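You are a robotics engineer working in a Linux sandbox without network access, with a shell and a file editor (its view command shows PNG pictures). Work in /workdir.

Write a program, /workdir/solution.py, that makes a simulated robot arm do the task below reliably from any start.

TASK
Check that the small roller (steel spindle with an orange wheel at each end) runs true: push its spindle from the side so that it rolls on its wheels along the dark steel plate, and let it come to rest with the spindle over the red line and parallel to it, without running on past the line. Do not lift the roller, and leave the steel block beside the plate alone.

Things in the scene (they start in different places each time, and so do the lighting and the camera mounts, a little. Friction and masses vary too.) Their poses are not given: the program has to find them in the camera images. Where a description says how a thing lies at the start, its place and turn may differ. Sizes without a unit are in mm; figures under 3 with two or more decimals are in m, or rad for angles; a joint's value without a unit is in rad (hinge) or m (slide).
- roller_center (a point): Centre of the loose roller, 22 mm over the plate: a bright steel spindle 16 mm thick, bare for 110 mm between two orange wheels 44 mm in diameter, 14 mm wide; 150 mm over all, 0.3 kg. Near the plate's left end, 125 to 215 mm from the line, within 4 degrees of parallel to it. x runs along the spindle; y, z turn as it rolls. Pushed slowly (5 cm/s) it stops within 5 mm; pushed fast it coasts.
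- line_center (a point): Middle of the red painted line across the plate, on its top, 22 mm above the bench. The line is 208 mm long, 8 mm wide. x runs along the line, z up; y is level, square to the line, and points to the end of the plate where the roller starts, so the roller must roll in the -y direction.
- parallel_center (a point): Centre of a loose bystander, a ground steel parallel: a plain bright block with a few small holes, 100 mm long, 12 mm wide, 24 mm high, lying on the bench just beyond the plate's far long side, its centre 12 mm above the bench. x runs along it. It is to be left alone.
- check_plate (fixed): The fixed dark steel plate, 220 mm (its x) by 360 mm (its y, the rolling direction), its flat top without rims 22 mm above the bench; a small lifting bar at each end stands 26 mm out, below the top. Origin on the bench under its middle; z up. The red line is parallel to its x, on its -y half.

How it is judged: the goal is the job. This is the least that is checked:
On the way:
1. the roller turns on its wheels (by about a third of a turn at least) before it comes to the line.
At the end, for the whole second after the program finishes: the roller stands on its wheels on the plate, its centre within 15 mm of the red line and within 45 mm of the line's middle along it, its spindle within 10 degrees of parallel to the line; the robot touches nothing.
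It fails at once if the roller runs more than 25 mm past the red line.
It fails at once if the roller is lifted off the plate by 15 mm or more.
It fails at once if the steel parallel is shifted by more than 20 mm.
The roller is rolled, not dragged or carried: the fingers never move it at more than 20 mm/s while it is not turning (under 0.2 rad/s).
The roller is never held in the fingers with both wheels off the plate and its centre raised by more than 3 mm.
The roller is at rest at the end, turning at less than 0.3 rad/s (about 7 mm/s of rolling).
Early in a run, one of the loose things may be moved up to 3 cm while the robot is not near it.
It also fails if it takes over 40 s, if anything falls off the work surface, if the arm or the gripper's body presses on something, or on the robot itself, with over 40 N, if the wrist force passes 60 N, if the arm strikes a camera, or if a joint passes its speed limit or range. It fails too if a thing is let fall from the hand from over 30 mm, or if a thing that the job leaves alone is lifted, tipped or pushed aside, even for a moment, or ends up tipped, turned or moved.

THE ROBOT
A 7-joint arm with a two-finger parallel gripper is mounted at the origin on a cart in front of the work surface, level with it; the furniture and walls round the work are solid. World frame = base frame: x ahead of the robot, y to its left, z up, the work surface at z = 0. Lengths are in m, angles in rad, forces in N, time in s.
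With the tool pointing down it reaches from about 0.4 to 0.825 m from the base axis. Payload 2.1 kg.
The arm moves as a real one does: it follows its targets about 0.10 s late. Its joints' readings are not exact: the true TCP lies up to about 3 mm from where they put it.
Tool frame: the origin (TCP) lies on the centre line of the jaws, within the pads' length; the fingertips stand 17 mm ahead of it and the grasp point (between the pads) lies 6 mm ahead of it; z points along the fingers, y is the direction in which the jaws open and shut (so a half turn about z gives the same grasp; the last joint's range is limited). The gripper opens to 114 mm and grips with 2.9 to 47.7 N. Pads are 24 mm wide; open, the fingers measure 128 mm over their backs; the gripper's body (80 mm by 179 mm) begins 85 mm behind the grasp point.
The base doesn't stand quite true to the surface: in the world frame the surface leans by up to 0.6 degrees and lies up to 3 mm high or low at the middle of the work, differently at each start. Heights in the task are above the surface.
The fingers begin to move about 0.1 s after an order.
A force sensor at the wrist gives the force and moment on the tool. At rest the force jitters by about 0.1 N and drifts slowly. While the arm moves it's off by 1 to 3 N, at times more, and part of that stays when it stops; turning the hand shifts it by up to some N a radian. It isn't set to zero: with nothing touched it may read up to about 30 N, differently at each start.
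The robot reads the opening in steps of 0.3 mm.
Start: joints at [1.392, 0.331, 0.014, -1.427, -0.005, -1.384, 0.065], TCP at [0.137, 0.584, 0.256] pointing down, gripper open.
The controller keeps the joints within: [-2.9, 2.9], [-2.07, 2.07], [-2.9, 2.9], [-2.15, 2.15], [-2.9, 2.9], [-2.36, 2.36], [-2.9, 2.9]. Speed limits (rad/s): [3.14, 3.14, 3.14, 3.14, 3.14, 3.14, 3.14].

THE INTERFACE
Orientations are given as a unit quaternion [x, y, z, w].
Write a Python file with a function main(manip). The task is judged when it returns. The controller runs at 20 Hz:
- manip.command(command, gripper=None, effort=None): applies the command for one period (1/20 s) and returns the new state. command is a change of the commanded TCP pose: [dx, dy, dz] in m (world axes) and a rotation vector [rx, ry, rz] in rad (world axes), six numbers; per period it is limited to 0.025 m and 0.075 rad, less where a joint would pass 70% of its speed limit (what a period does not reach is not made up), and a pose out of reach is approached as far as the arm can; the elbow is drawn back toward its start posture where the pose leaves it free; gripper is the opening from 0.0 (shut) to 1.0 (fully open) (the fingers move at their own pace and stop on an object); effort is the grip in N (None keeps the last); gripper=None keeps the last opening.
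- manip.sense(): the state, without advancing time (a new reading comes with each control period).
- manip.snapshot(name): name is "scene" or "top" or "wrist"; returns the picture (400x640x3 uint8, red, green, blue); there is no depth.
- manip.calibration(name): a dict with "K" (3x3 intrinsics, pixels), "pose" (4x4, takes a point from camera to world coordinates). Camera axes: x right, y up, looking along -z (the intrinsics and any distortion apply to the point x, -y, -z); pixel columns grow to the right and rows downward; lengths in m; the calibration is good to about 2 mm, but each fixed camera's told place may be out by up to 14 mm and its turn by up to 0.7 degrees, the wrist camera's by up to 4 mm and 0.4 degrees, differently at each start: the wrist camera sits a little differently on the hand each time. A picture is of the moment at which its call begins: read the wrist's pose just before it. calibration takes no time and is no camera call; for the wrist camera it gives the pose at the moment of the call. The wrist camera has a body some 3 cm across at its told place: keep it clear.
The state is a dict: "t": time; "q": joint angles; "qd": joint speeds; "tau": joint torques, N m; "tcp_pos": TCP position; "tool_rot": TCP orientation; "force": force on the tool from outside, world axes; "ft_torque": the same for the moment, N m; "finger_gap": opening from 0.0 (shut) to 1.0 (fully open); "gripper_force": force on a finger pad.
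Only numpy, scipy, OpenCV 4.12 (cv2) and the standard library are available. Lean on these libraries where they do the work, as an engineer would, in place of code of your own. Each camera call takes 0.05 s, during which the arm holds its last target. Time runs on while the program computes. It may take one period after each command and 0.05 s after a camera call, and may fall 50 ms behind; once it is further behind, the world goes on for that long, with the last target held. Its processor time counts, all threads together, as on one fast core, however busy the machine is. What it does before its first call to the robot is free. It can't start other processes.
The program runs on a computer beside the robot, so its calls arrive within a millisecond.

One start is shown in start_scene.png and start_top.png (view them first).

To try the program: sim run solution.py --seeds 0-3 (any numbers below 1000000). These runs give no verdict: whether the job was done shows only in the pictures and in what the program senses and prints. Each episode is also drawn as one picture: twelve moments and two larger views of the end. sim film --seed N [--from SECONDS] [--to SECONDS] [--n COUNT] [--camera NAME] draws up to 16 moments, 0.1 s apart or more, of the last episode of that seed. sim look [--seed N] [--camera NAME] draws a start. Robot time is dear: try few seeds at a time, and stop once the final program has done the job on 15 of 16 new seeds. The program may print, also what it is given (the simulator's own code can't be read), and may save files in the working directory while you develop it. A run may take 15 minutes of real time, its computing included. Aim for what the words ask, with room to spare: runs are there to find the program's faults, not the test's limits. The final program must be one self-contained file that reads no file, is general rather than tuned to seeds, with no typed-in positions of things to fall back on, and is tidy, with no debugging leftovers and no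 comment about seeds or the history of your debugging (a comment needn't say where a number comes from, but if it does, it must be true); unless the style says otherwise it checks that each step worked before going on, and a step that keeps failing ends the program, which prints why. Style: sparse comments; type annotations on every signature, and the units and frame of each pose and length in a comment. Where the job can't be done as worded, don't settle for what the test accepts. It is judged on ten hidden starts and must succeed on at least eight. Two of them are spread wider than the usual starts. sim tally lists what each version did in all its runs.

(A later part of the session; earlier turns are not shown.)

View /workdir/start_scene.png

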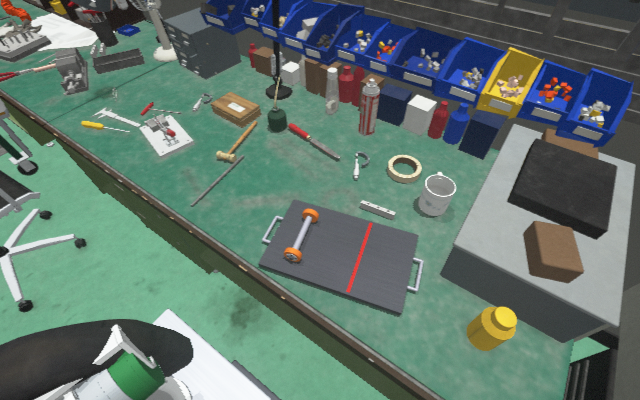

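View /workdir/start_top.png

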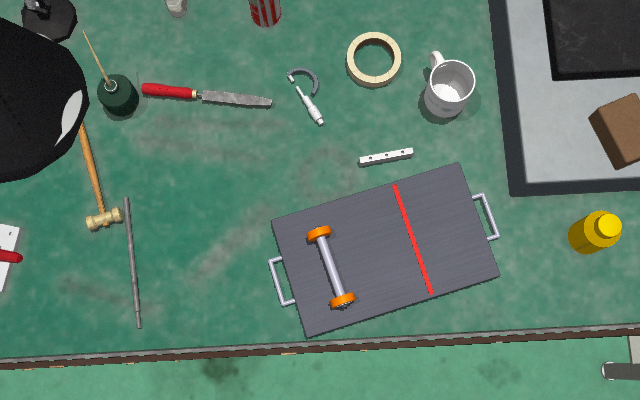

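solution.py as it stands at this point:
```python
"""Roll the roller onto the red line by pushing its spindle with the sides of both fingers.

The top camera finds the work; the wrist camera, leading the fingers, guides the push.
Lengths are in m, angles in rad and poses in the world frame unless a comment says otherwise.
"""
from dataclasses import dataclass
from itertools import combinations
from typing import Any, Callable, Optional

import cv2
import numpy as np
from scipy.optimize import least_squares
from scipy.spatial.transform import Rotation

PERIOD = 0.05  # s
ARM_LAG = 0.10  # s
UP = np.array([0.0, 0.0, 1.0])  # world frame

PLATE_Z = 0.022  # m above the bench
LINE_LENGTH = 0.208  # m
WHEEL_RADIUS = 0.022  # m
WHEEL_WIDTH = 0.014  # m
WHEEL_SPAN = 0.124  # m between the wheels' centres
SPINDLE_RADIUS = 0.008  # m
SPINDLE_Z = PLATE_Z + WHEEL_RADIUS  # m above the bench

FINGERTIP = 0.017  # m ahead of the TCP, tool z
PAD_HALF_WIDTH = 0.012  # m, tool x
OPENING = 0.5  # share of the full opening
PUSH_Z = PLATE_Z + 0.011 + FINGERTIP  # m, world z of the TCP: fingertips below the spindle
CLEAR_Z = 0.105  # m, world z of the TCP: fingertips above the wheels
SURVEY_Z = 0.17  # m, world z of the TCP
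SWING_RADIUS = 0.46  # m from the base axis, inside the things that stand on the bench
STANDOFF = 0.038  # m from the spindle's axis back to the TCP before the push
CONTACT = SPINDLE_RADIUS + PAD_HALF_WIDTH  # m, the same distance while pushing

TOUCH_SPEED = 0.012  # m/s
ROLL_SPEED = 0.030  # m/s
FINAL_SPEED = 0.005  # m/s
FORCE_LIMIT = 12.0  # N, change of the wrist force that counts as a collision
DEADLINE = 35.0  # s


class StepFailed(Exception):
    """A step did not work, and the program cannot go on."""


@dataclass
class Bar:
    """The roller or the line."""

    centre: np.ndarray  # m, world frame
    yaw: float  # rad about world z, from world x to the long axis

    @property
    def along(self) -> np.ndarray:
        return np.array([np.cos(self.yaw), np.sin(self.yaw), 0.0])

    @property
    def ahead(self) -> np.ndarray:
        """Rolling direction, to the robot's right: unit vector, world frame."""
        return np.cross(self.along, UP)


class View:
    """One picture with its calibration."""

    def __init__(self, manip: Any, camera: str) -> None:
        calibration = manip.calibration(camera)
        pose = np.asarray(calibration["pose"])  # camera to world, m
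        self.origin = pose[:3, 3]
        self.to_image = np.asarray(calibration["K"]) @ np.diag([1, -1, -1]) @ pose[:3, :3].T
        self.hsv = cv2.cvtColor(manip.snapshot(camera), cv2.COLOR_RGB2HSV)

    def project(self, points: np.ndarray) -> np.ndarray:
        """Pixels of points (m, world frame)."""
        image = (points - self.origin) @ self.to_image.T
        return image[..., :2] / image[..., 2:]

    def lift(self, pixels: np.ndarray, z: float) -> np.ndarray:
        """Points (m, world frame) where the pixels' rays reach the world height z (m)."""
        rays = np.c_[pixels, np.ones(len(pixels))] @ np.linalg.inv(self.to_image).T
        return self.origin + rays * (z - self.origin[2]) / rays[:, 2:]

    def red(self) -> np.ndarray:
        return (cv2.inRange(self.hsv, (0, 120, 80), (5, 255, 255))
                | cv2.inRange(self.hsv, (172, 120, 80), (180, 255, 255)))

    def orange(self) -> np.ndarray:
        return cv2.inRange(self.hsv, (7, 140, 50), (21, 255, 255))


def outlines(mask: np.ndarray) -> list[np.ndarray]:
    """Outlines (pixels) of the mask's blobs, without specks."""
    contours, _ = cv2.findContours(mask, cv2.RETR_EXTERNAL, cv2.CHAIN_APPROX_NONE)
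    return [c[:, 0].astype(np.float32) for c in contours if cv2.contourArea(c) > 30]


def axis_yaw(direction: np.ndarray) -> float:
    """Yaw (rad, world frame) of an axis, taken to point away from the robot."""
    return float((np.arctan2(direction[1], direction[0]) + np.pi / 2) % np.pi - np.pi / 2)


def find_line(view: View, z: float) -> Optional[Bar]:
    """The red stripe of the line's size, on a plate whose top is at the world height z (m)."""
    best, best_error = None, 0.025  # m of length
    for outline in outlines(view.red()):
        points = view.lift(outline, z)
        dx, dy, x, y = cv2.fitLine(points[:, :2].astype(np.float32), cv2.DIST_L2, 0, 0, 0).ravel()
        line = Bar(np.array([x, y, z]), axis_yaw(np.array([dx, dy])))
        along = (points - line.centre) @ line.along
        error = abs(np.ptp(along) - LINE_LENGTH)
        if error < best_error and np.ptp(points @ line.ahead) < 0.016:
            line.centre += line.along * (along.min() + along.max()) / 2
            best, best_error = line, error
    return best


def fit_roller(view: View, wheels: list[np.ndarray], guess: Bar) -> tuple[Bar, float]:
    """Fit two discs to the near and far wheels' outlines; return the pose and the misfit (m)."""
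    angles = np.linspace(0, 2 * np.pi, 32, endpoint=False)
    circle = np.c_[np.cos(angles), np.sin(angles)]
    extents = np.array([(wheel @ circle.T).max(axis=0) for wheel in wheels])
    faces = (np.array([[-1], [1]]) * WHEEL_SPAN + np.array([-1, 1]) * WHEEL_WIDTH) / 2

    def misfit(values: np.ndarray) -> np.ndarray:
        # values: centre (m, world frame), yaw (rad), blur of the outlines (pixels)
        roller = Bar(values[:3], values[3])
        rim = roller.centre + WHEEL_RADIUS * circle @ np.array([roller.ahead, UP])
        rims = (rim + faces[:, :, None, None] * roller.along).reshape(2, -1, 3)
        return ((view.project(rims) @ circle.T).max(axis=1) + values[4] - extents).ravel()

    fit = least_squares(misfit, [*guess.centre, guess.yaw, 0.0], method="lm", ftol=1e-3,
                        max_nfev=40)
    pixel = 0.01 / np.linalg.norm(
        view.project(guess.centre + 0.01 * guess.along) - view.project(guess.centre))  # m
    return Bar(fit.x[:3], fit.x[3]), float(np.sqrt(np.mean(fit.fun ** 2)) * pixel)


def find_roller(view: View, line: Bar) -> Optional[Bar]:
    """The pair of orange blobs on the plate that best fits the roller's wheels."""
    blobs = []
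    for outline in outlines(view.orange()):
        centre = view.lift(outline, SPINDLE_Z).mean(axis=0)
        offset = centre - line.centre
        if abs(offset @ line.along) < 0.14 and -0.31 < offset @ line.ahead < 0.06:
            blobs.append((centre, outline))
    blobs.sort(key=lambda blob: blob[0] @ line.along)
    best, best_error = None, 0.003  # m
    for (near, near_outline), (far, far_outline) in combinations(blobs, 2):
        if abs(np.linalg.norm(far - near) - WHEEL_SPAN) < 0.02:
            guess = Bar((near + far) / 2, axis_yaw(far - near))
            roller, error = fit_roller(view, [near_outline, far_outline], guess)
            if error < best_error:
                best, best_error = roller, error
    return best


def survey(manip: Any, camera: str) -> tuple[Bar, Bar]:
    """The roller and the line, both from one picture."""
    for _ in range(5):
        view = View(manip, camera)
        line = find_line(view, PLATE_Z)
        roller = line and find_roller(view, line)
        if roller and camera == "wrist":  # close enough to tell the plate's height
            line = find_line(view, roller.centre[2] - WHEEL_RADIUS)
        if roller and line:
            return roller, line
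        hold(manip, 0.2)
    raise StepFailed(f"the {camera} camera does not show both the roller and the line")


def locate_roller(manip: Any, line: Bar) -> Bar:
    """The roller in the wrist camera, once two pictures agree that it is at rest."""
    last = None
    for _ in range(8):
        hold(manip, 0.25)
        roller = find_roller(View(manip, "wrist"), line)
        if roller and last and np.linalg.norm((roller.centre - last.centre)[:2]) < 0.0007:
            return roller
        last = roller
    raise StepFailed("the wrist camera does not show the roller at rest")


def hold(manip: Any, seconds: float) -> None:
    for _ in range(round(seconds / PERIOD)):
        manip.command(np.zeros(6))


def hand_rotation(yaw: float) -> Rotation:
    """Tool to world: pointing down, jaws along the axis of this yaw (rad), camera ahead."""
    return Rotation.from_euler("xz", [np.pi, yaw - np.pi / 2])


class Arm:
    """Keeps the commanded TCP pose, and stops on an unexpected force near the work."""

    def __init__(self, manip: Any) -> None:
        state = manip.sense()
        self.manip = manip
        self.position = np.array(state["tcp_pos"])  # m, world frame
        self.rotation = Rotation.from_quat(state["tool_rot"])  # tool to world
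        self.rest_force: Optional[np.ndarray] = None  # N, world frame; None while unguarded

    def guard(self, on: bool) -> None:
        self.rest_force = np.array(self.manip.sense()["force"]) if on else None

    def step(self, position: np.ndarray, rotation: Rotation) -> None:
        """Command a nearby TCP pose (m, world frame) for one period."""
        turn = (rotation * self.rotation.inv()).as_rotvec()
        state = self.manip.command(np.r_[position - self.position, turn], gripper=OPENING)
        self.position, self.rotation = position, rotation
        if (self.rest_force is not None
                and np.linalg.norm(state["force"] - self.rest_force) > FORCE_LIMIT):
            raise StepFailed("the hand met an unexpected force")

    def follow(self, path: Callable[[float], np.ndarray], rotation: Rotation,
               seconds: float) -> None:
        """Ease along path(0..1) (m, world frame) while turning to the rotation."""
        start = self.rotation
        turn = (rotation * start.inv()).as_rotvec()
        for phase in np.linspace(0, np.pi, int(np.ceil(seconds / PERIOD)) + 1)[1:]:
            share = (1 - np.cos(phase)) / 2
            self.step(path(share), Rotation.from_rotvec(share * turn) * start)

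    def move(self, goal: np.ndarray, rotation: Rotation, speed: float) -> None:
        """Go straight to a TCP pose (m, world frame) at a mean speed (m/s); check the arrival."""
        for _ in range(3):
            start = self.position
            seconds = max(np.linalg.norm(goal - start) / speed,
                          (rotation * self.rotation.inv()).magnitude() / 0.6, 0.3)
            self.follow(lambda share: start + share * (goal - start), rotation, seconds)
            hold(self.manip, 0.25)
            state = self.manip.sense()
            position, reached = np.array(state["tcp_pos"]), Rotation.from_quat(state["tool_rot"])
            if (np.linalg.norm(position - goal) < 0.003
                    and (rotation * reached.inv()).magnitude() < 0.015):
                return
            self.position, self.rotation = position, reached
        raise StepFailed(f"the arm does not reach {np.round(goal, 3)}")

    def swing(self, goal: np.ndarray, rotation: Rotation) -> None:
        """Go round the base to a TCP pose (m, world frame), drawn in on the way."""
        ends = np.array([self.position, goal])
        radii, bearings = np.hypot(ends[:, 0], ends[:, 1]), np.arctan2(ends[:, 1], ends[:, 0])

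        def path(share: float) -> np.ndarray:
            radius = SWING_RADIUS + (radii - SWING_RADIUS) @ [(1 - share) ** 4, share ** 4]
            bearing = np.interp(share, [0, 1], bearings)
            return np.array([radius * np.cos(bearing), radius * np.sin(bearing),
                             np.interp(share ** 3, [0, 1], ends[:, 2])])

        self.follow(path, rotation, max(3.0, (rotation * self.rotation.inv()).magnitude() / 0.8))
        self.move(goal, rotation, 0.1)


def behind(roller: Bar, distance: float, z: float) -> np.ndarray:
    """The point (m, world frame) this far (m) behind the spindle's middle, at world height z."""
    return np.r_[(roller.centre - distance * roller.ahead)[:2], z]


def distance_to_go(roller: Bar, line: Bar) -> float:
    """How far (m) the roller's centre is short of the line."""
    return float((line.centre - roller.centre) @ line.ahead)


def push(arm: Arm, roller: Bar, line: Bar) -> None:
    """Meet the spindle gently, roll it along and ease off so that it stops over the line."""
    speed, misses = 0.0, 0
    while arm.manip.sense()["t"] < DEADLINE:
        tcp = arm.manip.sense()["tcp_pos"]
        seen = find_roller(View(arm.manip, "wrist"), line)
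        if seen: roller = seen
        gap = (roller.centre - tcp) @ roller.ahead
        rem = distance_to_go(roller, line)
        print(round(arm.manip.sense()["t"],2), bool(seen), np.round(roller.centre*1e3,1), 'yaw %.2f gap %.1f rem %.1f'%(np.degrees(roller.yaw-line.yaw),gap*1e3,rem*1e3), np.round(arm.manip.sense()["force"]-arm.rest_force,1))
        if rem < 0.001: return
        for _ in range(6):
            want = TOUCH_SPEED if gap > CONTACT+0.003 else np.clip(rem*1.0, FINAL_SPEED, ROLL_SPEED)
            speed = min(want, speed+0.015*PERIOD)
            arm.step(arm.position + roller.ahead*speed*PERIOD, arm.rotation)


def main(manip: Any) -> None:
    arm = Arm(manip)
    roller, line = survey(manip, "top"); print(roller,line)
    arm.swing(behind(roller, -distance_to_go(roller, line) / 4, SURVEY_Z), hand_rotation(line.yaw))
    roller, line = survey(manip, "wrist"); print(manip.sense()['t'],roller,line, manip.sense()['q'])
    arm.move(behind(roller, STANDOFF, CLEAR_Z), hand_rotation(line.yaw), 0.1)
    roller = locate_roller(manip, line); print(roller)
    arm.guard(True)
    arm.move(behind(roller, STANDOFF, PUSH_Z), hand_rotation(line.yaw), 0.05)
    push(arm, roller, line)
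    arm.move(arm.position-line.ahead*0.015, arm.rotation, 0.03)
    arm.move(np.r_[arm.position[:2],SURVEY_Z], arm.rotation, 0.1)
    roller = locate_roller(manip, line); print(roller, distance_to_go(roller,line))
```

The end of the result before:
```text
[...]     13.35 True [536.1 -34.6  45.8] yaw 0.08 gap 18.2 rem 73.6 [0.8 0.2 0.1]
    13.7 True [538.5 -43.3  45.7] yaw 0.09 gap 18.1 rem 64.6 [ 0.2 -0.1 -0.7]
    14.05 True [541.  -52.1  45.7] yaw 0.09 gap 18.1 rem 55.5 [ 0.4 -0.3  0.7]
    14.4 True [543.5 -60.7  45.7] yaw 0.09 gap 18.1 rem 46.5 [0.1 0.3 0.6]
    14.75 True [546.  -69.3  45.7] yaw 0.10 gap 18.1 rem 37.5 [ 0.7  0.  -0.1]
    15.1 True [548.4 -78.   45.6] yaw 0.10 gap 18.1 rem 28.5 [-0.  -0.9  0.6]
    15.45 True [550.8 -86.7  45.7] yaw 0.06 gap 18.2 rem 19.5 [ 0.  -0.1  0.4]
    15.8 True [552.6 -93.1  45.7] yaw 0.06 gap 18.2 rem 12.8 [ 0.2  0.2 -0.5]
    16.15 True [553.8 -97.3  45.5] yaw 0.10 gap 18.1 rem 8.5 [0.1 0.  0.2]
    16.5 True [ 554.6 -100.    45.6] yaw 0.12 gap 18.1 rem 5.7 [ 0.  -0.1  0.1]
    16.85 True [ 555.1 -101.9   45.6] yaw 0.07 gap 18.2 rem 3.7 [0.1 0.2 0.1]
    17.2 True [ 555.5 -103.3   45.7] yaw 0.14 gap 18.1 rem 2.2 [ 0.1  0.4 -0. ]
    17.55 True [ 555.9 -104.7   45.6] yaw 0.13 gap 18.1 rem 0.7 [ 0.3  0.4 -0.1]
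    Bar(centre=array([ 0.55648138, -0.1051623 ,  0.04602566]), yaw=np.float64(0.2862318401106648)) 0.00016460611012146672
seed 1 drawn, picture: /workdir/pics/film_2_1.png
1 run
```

```bash
cd /workdir; cat > show.py <<'E'
import sys,pickle,cv2,numpy as np
L=pickle.load(open(f'log_{sys.argv[1]}.pkl','rb'))
I=[L[int(i)][3][...,::-1] for i in sys.argv[2:]]
cv2.imwrite('m.png',np.vstack([np.hstack(I[i:i+2]) for i in range(0,len(I),2)]))
E
python3 show.py 9418 1 2 4 18 -3 -1
```

View /workdir/m.png

View /workdir/pics/film_2_1.png

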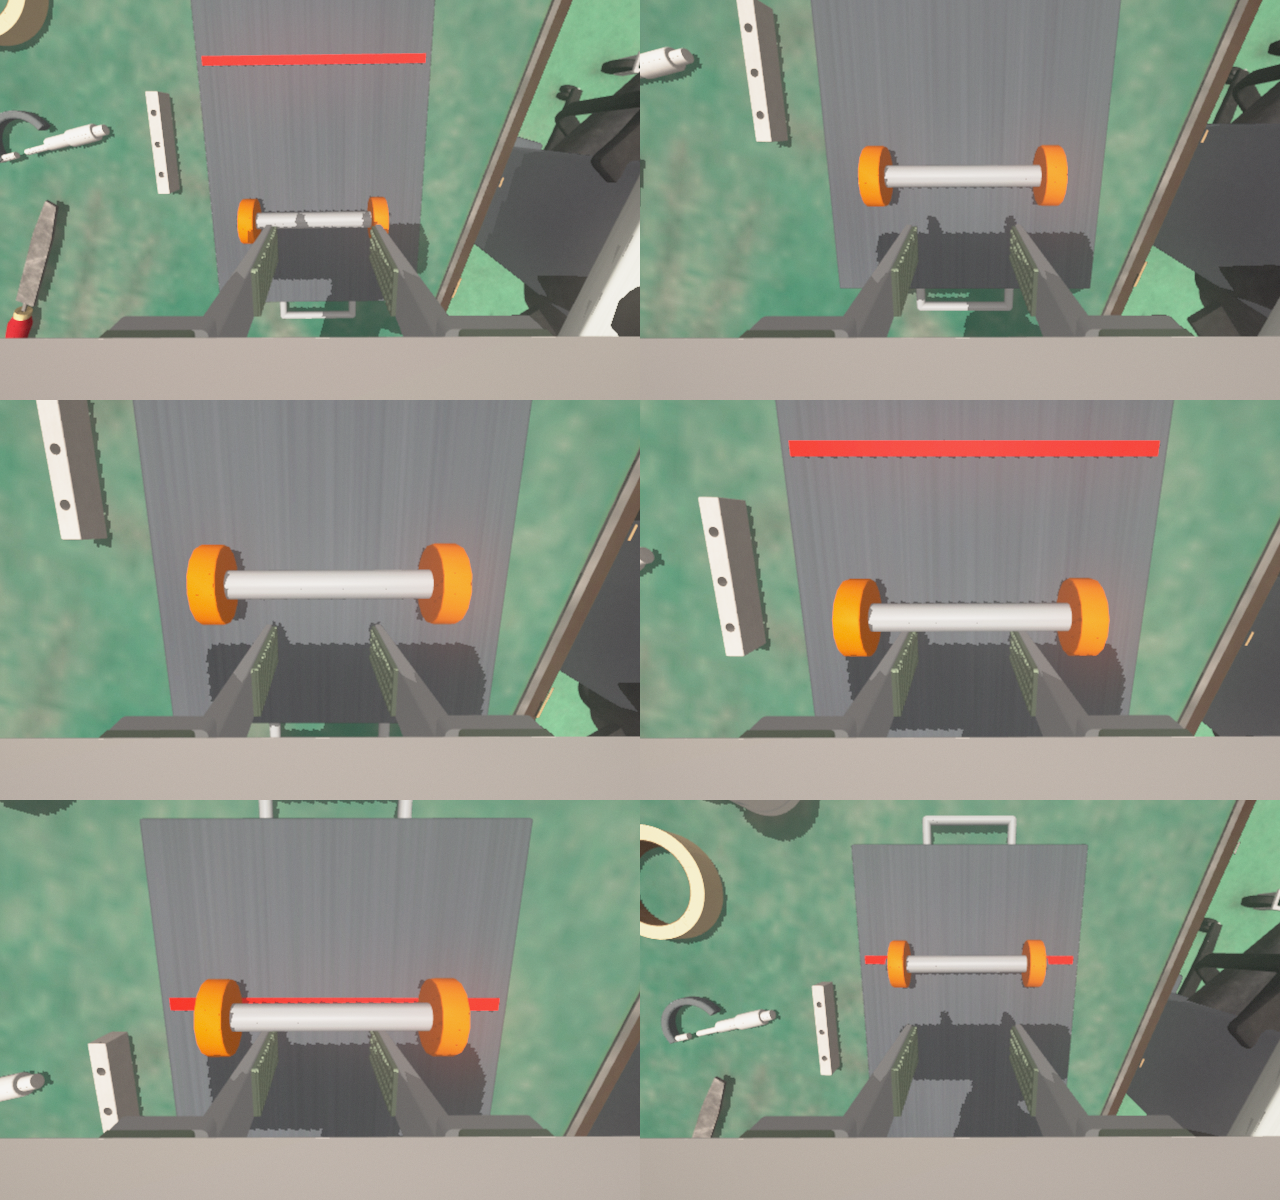

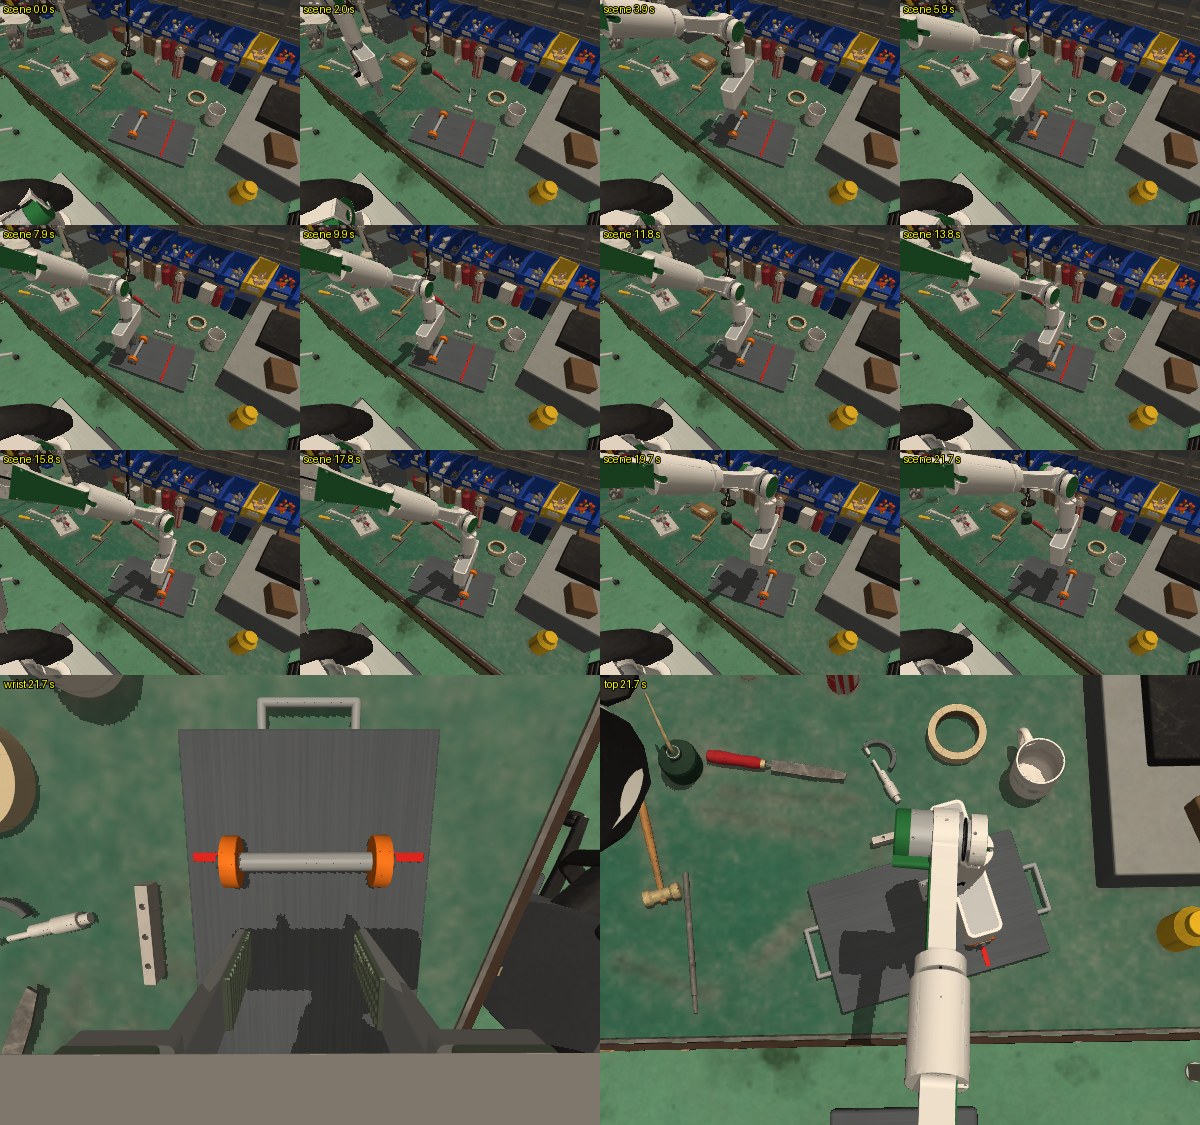

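```bash
cd /workdir; sim run dev.py --seeds 2
```

```text
seed 2: stopped at 6.95 s: the program stopped with an error, or used up its computing time (6.95 s)
  peaks (forces smoothed over 0.04 s; joint_speed as a share of its limit): {'wrist_N': 2.41, 'joint_speed': 0.72}
  printed:
    Traceback (most recent call last):
      File "/workdir/dev.py", line 308, in main
        try: _main(M())
             ~~~~~^^^^^
      File "/workdir/dev.py", line 287, in main
        arm.swing(behind(roller, -distance_to_go(roller, line) / 4, SURVEY_Z), hand_rotation(line.yaw))
        ~~~~~~~~~^^^^^^^^^^^^^^^^^^^^^^^^^^^^^^^^^^^^^^^^^^^^^^^^^^^^^^^^^^^^^^^^^^^^^^^^^^^^^^^^^^^^^^
      File "/workdir/dev.py", line 254, in swing
        self.move(goal, rotation, 0.1)
        ~~~~~~~~~^^^^^^^^^^^^^^^^^^^^^
      File "/workdir/dev.py", line 240, in move
        raise StepFailed(f"the arm does not reach {np.round(goal, 3)}")
    program.StepFailed: the arm does not reach [0.533 0.097 0.17 ]
    tag 9193
    Bar(centre=array([0.54469736, 0.13743526, 0.0505975 ]), yaw=np.float64(-0.2898072587019497)) Bar(centre=array([ 0.51257009, -0.02853952,  0.022     ]), yaw=-0.24678122997283936)
seed 2 drawn, picture: /workdir/pics/film_3_2.png
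1 run
```

View /workdir/pics/film_3_2.png

```bash
cd /workdir; cat solution.py > p2.py; cat >> p2.py <<'E'

_main=main
def main(manip):
    np.set_printoptions(precision=3,suppress=True,linewidth=200)
    old=Arm.step
    k=[0]
    def step(self,p,r):
        old(self,p,r); s=manip.sense(); k[0]+=1
        if k[0]%2==0: print(round(s['t'],2),s['q'],p,s['tcp_pos']-p,(Rotation.from_quat(s['tool_rot'])*r.inv()).as_rotvec())
    Arm.step=step
    _main(manip)
E
sim run p2.py --seeds 2
```

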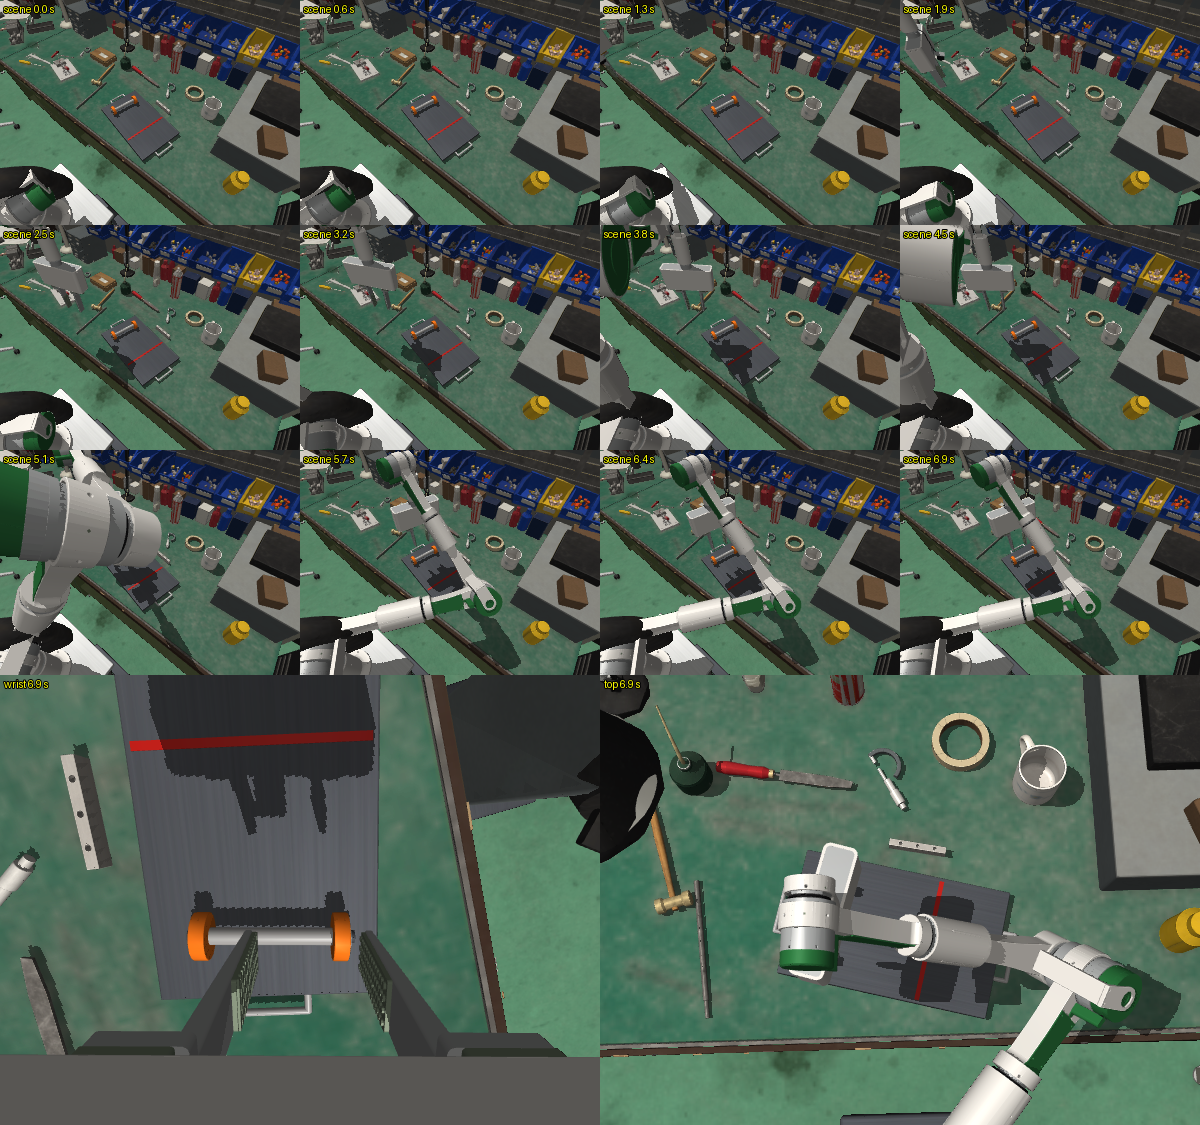

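```text
seed 2: stopped at 6.95 s: the program stopped with an error, or used up its computing time (6.95 s)
  peaks (forces smoothed over 0.04 s; joint_speed as a share of its limit): {'wrist_N': 2.41, 'joint_speed': 0.72}
  printed:
    Traceback (most recent call last):
      File "/workdir/p2.py", line 307, in main
        _main(manip)
        ~~~~~^^^^^^^
      File "/workdir/p2.py", line 287, in main
        arm.swing(behind(roller, -distance_to_go(roller, line) / 4, SURVEY_Z), hand_rotation(line.yaw))
        ~~~~~~~~~^^^^^^^^^^^^^^^^^^^^^^^^^^^^^^^^^^^^^^^^^^^^^^^^^^^^^^^^^^^^^^^^^^^^^^^^^^^^^^^^^^^^^^
      File "/workdir/p2.py", line 254, in swing
        self.move(goal, rotation, 0.1)
        ~~~~~~~~~^^^^^^^^^^^^^^^^^^^^^
      File "/workdir/p2.py", line 240, in move
        raise StepFailed(f"the arm does not reach {np.round(goal, 3)}")
    program.StepFailed: the arm does not reach [0.533 0.097 0.17 ]
    Bar(centre=array([0.545, 0.137, 0.051]), yaw=np.float64(-0.2898072587019497)) Bar(centre=array([ 0.513, -0.029,  0.022]), yaw=-0.24678122997283936)
    0.15 [ 1.391  0.335  0.017 -1.432 -0.005 -1.38   0.066] [0.136 0.583 0.251] [-0.001  0.001 -0.   ] [-0.    -0.    -0.005]
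    0.25 [ 1.391  0.333  0.017 -1.432 -0.005 -1.38   0.056] [0.139 0.58  0.251] [-0.003  0.004  0.001] [ 0.001 -0.    -0.01 ]
    0.35 [ 1.387  0.326  0.016 -1.439 -0.004 -1.38   0.034] [0.143 0.574 0.251] [-0.005  0.006  0.002] [ 0.002 -0.001 -0.017]
    0.45 [ 1.378  0.316  0.014 -1.45  -0.005 -1.377  0.001] [0.149 0.567 0.251] [-0.005  0.007  0.003] [ 0.003 -0.002 -0.029]
    0.55 [ 1.366  0.303  0.012 -1.466 -0.004 -1.373 -0.047] [0.156 0.558 0.251] [-0.006  0.009  0.003] [ 0.003 -0.002 -0.038]
    0.65 [ 1.352  0.289  0.01  -1.486 -0.003 -1.369 -0.108] [0.165 0.547 0.251] [-0.007  0.01   0.003] [ 0.003 -0.002 -0.046]
    0.75 [ 1.335  0.272  0.007 -1.507 -0.002 -1.364 -0.182] [0.174 0.534 0.251] [-0.008  0.012  0.003] [ 0.003 -0.001 -0.054]
    0.85 [ 1.315  0.254  0.004 -1.53  -0.001 -1.359 -0.267] [0.185 0.521 0.251] [-0.009  0.013  0.004] [ 0.004 -0.001 -0.062]
    0.95 [ 1.294  0.235 -0.001 -1.554  0.    -1.353 -0.364] [0.196 0.506 0.251] [-0.01   0.014  0.004] [ 0.004 -0.001 -0.069]
    1.05 [ 1.27   0.216 -0.006 -1.578  0.002 -1.349 -0.472] [0.208 0.491 0.251] [-0.01   0.015  0.004] [ 0.004 -0.001 -0.076]
    1.15 [ 1.245  0.197 -0.013 -1.601  0.003 -1.344 -0.589] [0.221 0.474 0.251] [-0.011  0.015  0.004] [ 0.004 -0.    -0.082]
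    1.25 [ 1.218  0.179 -0.02  -1.624  0.004 -1.34  -0.717] [0.234 0.458 0.25 ] [-0.011  0.016  0.004] [ 0.004  0.    -0.088]
    1.35 [ 1.19   0.162 -0.029 -1.644  0.006 -1.336 -0.852] [0.248 0.441 0.25 ] [-0.011  0.016  0.004] [ 0.004  0.001 -0.093]
    1.45 [ 1.161  0.147 -0.039 -1.663  0.007 -1.333 -0.996] [0.261 0.424 0.249] [-0.011  0.016  0.005] [ 0.004  0.001 -0.098]
    1.55 [ 1.132  0.133 -0.05  -1.68   0.008 -1.33  -1.146] [0.275 0.407 0.249] [-0.011  0.016  0.005] [ 0.003  0.002 -0.102]
    1.65 [ 1.101  0.122 -0.061 -1.695  0.009 -1.327 -1.302] [0.289 0.39  0.247] [-0.012  0.016  0.005] [ 0.003  0.002 -0.105]
    1.75 [ 1.07   0.113 -0.073 -1.708  0.01  -1.323 -1.463] [0.304 0.373 0.246] [-0.012  0.016  0.005] [ 0.003  0.003 -0.108]
    1.85 [ 1.037  0.107 -0.086 -1.718  0.01  -1.32  -1.628] [0.318 0.356 0.245] [-0.012  0.016  0.006] [ 0.002  0.003 -0.11 ]
    1.95 [ 1.004  0.103 -0.098 -1.727  0.011 -1.316 -1.796] [0.332 0.34  0.243] [-0.012  0.016  0.006] [ 0.002  0.003 -0.111]
    2.05 [ 0.97   0.101 -0.11  -1.733  0.012 -1.311 -1.968] [0.346 0.323 0.24 ] [-0.012  0.016  0.006] [ 0.001  0.004 -0.11 ]
    2.15 [ 0.936  0.101 -0.122 -1.738  0.013 -1.306 -2.141] [0.361 0.306 0.238] [-0.012  0.016  0.007] [ 0.001  0.004 -0.107]
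    2.25 [ 0.9    0.102 -0.133 -1.741  0.015 -1.3   -2.315] [0.375 0.29  0.234] [-0.011  0.016  0.008] [ 0.002  0.002 -0.103]
    2.35 [ 0.863  0.106 -0.143 -1.743  0.016 -1.294 -2.483] [0.389 0.274 0.231] [-0.011  0.015  0.009] [ 0.002  0.002 -0.103]
    2.45 [ 0.825  0.113 -0.151 -1.744  0.018 -1.286 -2.653] [0.402 0.257 0.227] [-0.011  0.015  0.01 ] [ 0.002  0.002 -0.099]
    2.55 [ 0.778  0.121 -0.149 -1.745  0.018 -1.278 -2.811] [0.416 0.241 0.223] [-0.011  0.015  0.01 ] [ 0.001  0.002 -0.101]
    2.65 [ 0.624  0.11  -0.019 -1.765  0.008 -1.276 -2.872] [0.429 0.226 0.218] [-0.016  0.018  0.009] [ 0.     0.012 -0.174]
    2.75 [ 0.423  0.088  0.191 -1.792  0.008 -1.278 -2.881] [0.442 0.211 0.214] [-0.029  0.036  0.011] [ 0.009  0.028 -0.264]
    2.85 [ 0.218  0.067  0.412 -1.816  0.011 -1.273 -2.893] [0.454 0.196 0.209] [-0.04   0.057  0.016] [ 0.021  0.035 -0.338]
    2.95 [ 0.011  0.05   0.633 -1.836  0.018 -1.269 -2.896] [0.466 0.181 0.204] [-0.049  0.076  0.022] [ 0.029  0.039 -0.417]
    3.05 [-0.194  0.036  0.853 -1.852  0.026 -1.266 -2.898] [0.477 0.168 0.199] [-0.056  0.092  0.028] [ 0.034  0.042 -0.492]
    3.15 [-0.398  0.026  1.07  -1.863  0.034 -1.263 -2.9  ] [0.487 0.155 0.194] [-0.061  0.105  0.033] [ 0.035  0.044 -0.56 ]
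    3.25 [-0.6    0.02   1.289 -1.872  0.038 -1.26  -2.901] [0.497 0.143 0.189] [-0.065  0.117  0.037] [ 0.035  0.045 -0.617]
    3.35 [-0.793  0.028  1.509 -1.88   0.027 -1.256 -2.896] [0.505 0.132 0.185] [-0.07   0.126  0.039] [ 0.031  0.045 -0.657]
    3.45 [-0.903  0.085  1.66  -1.887 -0.033 -1.258 -2.901] [0.513 0.123 0.181] [-0.071  0.13   0.039] [ 0.029  0.047 -0.65 ]
    3.55 [-0.933  0.16   1.708 -1.892 -0.111 -1.273 -2.898] [0.519 0.114 0.177] [-0.067  0.122  0.038] [ 0.024  0.048 -0.658]
    3.65 [-0.935  0.228  1.737 -1.896 -0.176 -1.294 -2.894] [0.524 0.108 0.175] [-0.068  0.12   0.038] [ 0.019  0.054 -0.655]
    3.75 [-0.935  0.284  1.758 -1.898 -0.231 -1.308 -2.894] [0.528 0.102 0.172] [-0.066  0.119  0.037] [ 0.02   0.054 -0.648]
    3.85 [-0.933  0.328  1.772 -1.9   -0.273 -1.323 -2.894] [0.531 0.099 0.171] [-0.064  0.116  0.036] [ 0.019  0.054 -0.641]
    3.95 [-0.932  0.357  1.782 -1.9   -0.301 -1.335 -2.894] [0.532 0.097 0.17 ] [-0.063  0.115  0.035] [ 0.017  0.055 -0.632]
    4.05 [-0.93   0.372  1.79  -1.901 -0.314 -1.343 -2.894] [0.533 0.097 0.17 ] [-0.063  0.115  0.035] [ 0.016  0.056 -0.621]
    4.15 [-0.928  0.375  1.794 -1.901 -0.317 -1.343 -2.894] [0.533 0.097 0.17 ] [-0.063  0.117  0.035] [ 0.018  0.055 -0.614]
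    4.25 [-0.925  0.376  1.796 -1.901 -0.317 -1.343 -2.894] [0.533 0.097 0.17 ] [-0.064  0.119  0.036] [ 0.019  0.055 -0.609]
    4.6 [-0.923  0.377  1.797 -1.901 -0.318 -1.338 -2.894] [0.469 0.218 0.206] [-0.  0.  0.] [ 0.     0.    -0.002]
    4.7 [-0.924  0.383  1.802 -1.902 -0.324 -1.34  -2.895] [0.47  0.215 0.205] [-0.001  0.003  0.001] [ 0.001  0.    -0.01 ]
    4.8 [-0.927  0.407  1.815 -1.904 -0.347 -1.35  -2.895] [0.473 0.21  0.203] [-0.002  0.006  0.002] [ 0.002  0.    -0.022]
    4.9 [-0.931  0.451  1.838 -1.908 -0.389 -1.371 -2.895] [0.477 0.202 0.201] [-0.003  0.007  0.002] [ 0.002  0.002 -0.033]
    5.0 [-0.933  0.516  1.87  -1.913 -0.448 -1.405 -2.895] [0.483 0.192 0.198] [-0.004  0.009  0.003] [ 0.002  0.003 -0.043]
    5.1 [-0.932  0.602  1.909 -1.919 -0.522 -1.457 -2.895] [0.489 0.18  0.194] [-0.005  0.01   0.003] [ 0.003  0.005 -0.052]
    5.2 [-0.926  0.71   1.956 -1.925 -0.61  -1.53  -2.895] [0.495 0.167 0.191] [-0.005  0.009  0.003] [ 0.002  0.006 -0.058]
    5.3 [-0.911  0.841  2.014 -1.93  -0.707 -1.628 -2.896] [0.502 0.154 0.187] [-0.006  0.009  0.003] [ 0.002  0.007 -0.062]
    5.4 [-0.884  0.994  2.085 -1.932 -0.811 -1.764 -2.896] [0.509 0.141 0.183] [-0.005  0.006  0.003] [-0.003  0.008 -0.064]
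    5.5 [-0.838  1.17   2.176 -1.933 -0.92  -1.929 -2.897] [0.516 0.129 0.179] [-0.005  0.005  0.003] [-0.003  0.007 -0.061]
    5.6 [-0.765  1.361  2.293 -1.931 -1.033 -2.134 -2.897] [0.521 0.118 0.176] [-0.005  0.004  0.003] [-0.007  0.004 -0.054]
    5.7 [-0.681  1.512  2.402 -1.929 -1.119 -2.305 -2.897] [0.526 0.109 0.174] [-0.008  0.009  0.002] [-0.001  0.006 -0.053]
    5.8 [-0.666  1.551  2.44  -1.95  -1.12  -2.353 -2.903] [0.53  0.103 0.172] [-0.019  0.012  0.002] [-0.004  0.008 -0.05 ]
    5.9 [-0.67   1.555  2.455 -1.971 -1.104 -2.355 -2.9  ] [0.532 0.098 0.17 ] [-0.029  0.015  0.004] [-0.002  0.002 -0.053]
    6.0 [-0.673  1.555  2.461 -1.985 -1.093 -2.357 -2.9  ] [0.533 0.097 0.17 ] [-0.034  0.016  0.004] [-0.004 -0.001 -0.047]
    6.35 [-0.673  1.555  2.463 -1.99  -1.088 -2.352 -2.899] [0.501 0.112 0.174] [-0.004  0.004  0.   ] [ 0.005 -0.    -0.005]
    6.45 [-0.673  1.556  2.464 -1.99  -1.087 -2.354 -2.899] [0.511 0.107 0.172] [-0.015  0.008  0.001] [ 0.002 -0.    -0.016]
    6.55 [-0.673  1.557  2.464 -1.991 -1.086 -2.355 -2.899] [0.524 0.101 0.171] [-0.028  0.013  0.002] [ 0.    -0.    -0.028]
    6.65 [-0.673  1.558  2.465 -1.993 -1.085 -2.355 -2.899] [0.532 0.097 0.17 ] [-0.036  0.017  0.003] [-0.    -0.    -0.036]
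seed 2 drawn, picture: /workdir/pics/film_4_2.png
1 run
```

```bash
cd /workdir; python3 - <<'E'
s=open('solution.py').read()
s=s.replace('''        start = self.rotation
        turn = (rotation * start.inv()).as_rotvec()
''','''        # Blending the headings turns the hand with the base; the shortest turn may not.
        start, end = ((r * POINT_DOWN.inv()).as_euler("xyz") for r in (self.rotation, rotation))
''').replace('''Rotation.from_rotvec(share * turn) * start)''','''
                      Rotation.from_euler("xyz", start + share * (end - start)) * POINT_DOWN)''').replace("path(share), \n","path(share),\n")
s=s.replace('''# world frame

PLATE''','''# world frame
POINT_DOWN = Rotation.from_euler("x", np.pi)  # tool to world

PLATE''').replace('Rotation.from_euler("xz", [np.pi, yaw - np.pi / 2])','Rotation.from_euler("z", yaw - np.pi / 2) * POINT_DOWN')
s=s.replace("(0, 120, 80)","(0, 100, 45)").replace("(172, 120, 80)","(172, 100, 45)")
s=s.replace('''    roller, line = survey(manip, "wrist"); print(manip.sense()['t'],roller,line, manip.sense()['q'])
''','''    view=View(manip,"wrist"); line=find_line(view,PLATE_Z)
''').replace('''line); print(roller)
''','''line); line=find_line(view,roller.centre[2]-WHEEL_RADIUS); print(roller,line)
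''')
open('solution.py','w').write(s)
E
cat solution.py hook.txt > dev.py; sim run dev.py --seeds 2
```

```text
seed 2: ran (23.1 s)
  peaks (forces smoothed over 0.04 s; joint_speed as a share of its limit): {'wrist_N': 0.64, 'joint_speed': 0.26}
  printed:
    tag 9193
    Bar(centre=array([0.54469736, 0.13743526, 0.0505975 ]), yaw=np.float64(-0.2898072587019497)) Bar(centre=array([ 0.51275846, -0.02859834,  0.022     ]), yaw=-0.2475496530532837)
    Bar(centre=array([0.53507607, 0.1389588 , 0.04459121]), yaw=np.float64(-0.2808740578526721)) Bar(centre=array([ 0.50371413, -0.02683034,  0.02259121]), yaw=-0.2385115623474121)
    8.5 True [535.1 139.1  44.1] yaw -2.46 gap 36.7 rem 168.7 [ 0.3 -0.2 -0.2]
    8.85 True [535.2 139.1  44.1] yaw -2.43 gap 36.0 rem 168.7 [ 0.1 -0.1  0. ]
    9.2 True [535.2 139.1  44.2] yaw -2.40 gap 34.4 rem 168.7 [ 0.2  0.1 -0.6]
    9.55 True [535.2 139.1  44.2] yaw -2.44 gap 31.4 rem 168.7 [ 0.1 -0.1 -0.3]
    9.9 True [535.2 139.1  44.2] yaw -2.41 gap 27.8 rem 168.7 [-0.1 -0.1 -0.3]
    10.25 True [535.2 139.1  44.1] yaw -2.43 gap 24.2 rem 168.7 [ 0.  -0.7 -0.2]
    10.6 True [535.2 139.1  44. ] yaw -2.36 gap 20.6 rem 168.7 [-0.1  0.  -0.2]
    10.95 True [534.9 138.   43.8] yaw -2.36 gap 18.0 rem 167.5 [ 0.3 -0.2  0. ]
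    11.3 True [533.4 132.6  43.5] yaw -2.32 gap 18.0 rem 161.9 [-0.3  0.3  0.4]
    11.65 True [531.7 126.1  43. ] yaw -2.13 gap 18.1 rem 155.2 [ 0.  -0.1 -0.2]
    12.0 True [529.5 118.7  42.9] yaw -2.07 gap 18.3 rem 147.5 [ 0.2 -0.1  0.6]
    12.35 True [527.1 109.9  42.7] yaw -2.05 gap 18.2 rem 138.4 [0.2 0.1 0.3]
    12.7 True [524.3 101.3  43.2] yaw -2.26 gap 18.1 rem 129.3 [ 0.1 -0.7  0.8]
    13.05 True [521.7  92.7  43.6] yaw -2.38 gap 18.1 rem 120.4 [0.3 0.6 0.1]
    13.4 True [519.1  83.9  42. ] yaw -2.39 gap 18.2 rem 111.2 [ 0.2 -0.1 -0.1]
    13.75 True [516.7  75.4  43.4] yaw -2.39 gap 18.0 rem 102.4 [ 0.2 -0.2 -0.6]
    14.1 True [514.2  66.7  43.4] yaw -2.38 gap 18.0 rem 93.4 [ 0.8 -0.1  0. ]
    14.45 True [511.8  58.   42.9] yaw -2.27 gap 18.1 rem 84.3 [-0.   0.2  0. ]
    14.8 True [509.1  49.4  43.5] yaw -2.47 gap 18.1 rem 75.4 [-0.6  0.1 -0. ]
    15.15 True [506.6  40.9  43.3] yaw -2.45 gap 18.0 rem 66.5 [-0.1  0.5  0.3]
    15.5 True [504.1  32.2  43.2] yaw -2.41 gap 17.9 rem 57.5 [-0.5  0.6  0.3]
    15.85 True [501.6  23.6  43.1] yaw -2.47 gap 17.9 rem 48.5 [-0.3  0.7  0.5]
    16.2 True [499.   14.9  43.3] yaw -2.47 gap 18.0 rem 39.5 [ 0.2 -0.3 -0.3]
    16.55 True [496.6   6.2  43. ] yaw -2.43 gap 18.0 rem 30.4 [ 0.3 -0.4 -0.2]
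    16.9 True [494.   -2.4  43. ] yaw -2.43 gap 18.0 rem 21.4 [-0.4 -0.4  1.6]
    17.25 True [492.2  -9.2  42.5] yaw -2.33 gap 18.0 rem 14.4 [ 0.2  0.5 -0.2]
    17.6 True [490.6 -14.   43. ] yaw -2.41 gap 18.0 rem 9.4 [0.6 0.  0.4]
    17.95 True [489.8 -17.2  42.6] yaw -2.42 gap 18.0 rem 6.1 [-0.2  0.1 -0.1]
    18.3 True [489.2 -19.2  42.8] yaw -2.39 gap 17.9 rem 4.0 [0.1 0.6 0.5]
    18.65 True [488.7 -20.8  42.8] yaw -2.45 gap 17.9 rem 2.3 [0.1 0.5 0.1]
    19.0 True [488.1 -22.6  43. ] yaw -2.44 gap 18.0 rem 0.4 [ 0.   0.6 -0.4]
    Bar(centre=array([ 0.48783865, -0.02310639,  0.04343106]), yaw=np.float64(-0.27978694264361975)) -0.00013215384341781376
seed 2 drawn, picture: /workdir/pics/film_5_2.png
1 run
```

```bash
cd /workdir; cat > show.py <<'E'
import sys,pickle,cv2,numpy as np
import solution as S
class F:
    def __init__(s,e): s.e=e
    def calibration(s,n): return s.e[1]
    def snapshot(s,n): return s.e[3]
if __name__=="__main__":
    L=pickle.load(open(f'log_{sys.argv[1]}.pkl','rb'))
    I=[]
    for i in sys.argv[2:]:
        e=L[int(i)]; v=S.View(F(e),e[0]); im=e[3][...,::-1].copy()
        for m,c in((v.red(),(255,255,0)),(v.orange(),(255,0,0))):
            cv2.drawContours(im,[o.astype(int) for o in S.outlines(m)],-1,c)
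        I.append(im)
    cv2.imwrite('m.png',np.vstack([np.hstack(I[i:i+2]) for i in range(0,len(I),2)]))
E
python3 show.py 9193 1 2 15 18 -3 -1
```

View /workdir/m.png

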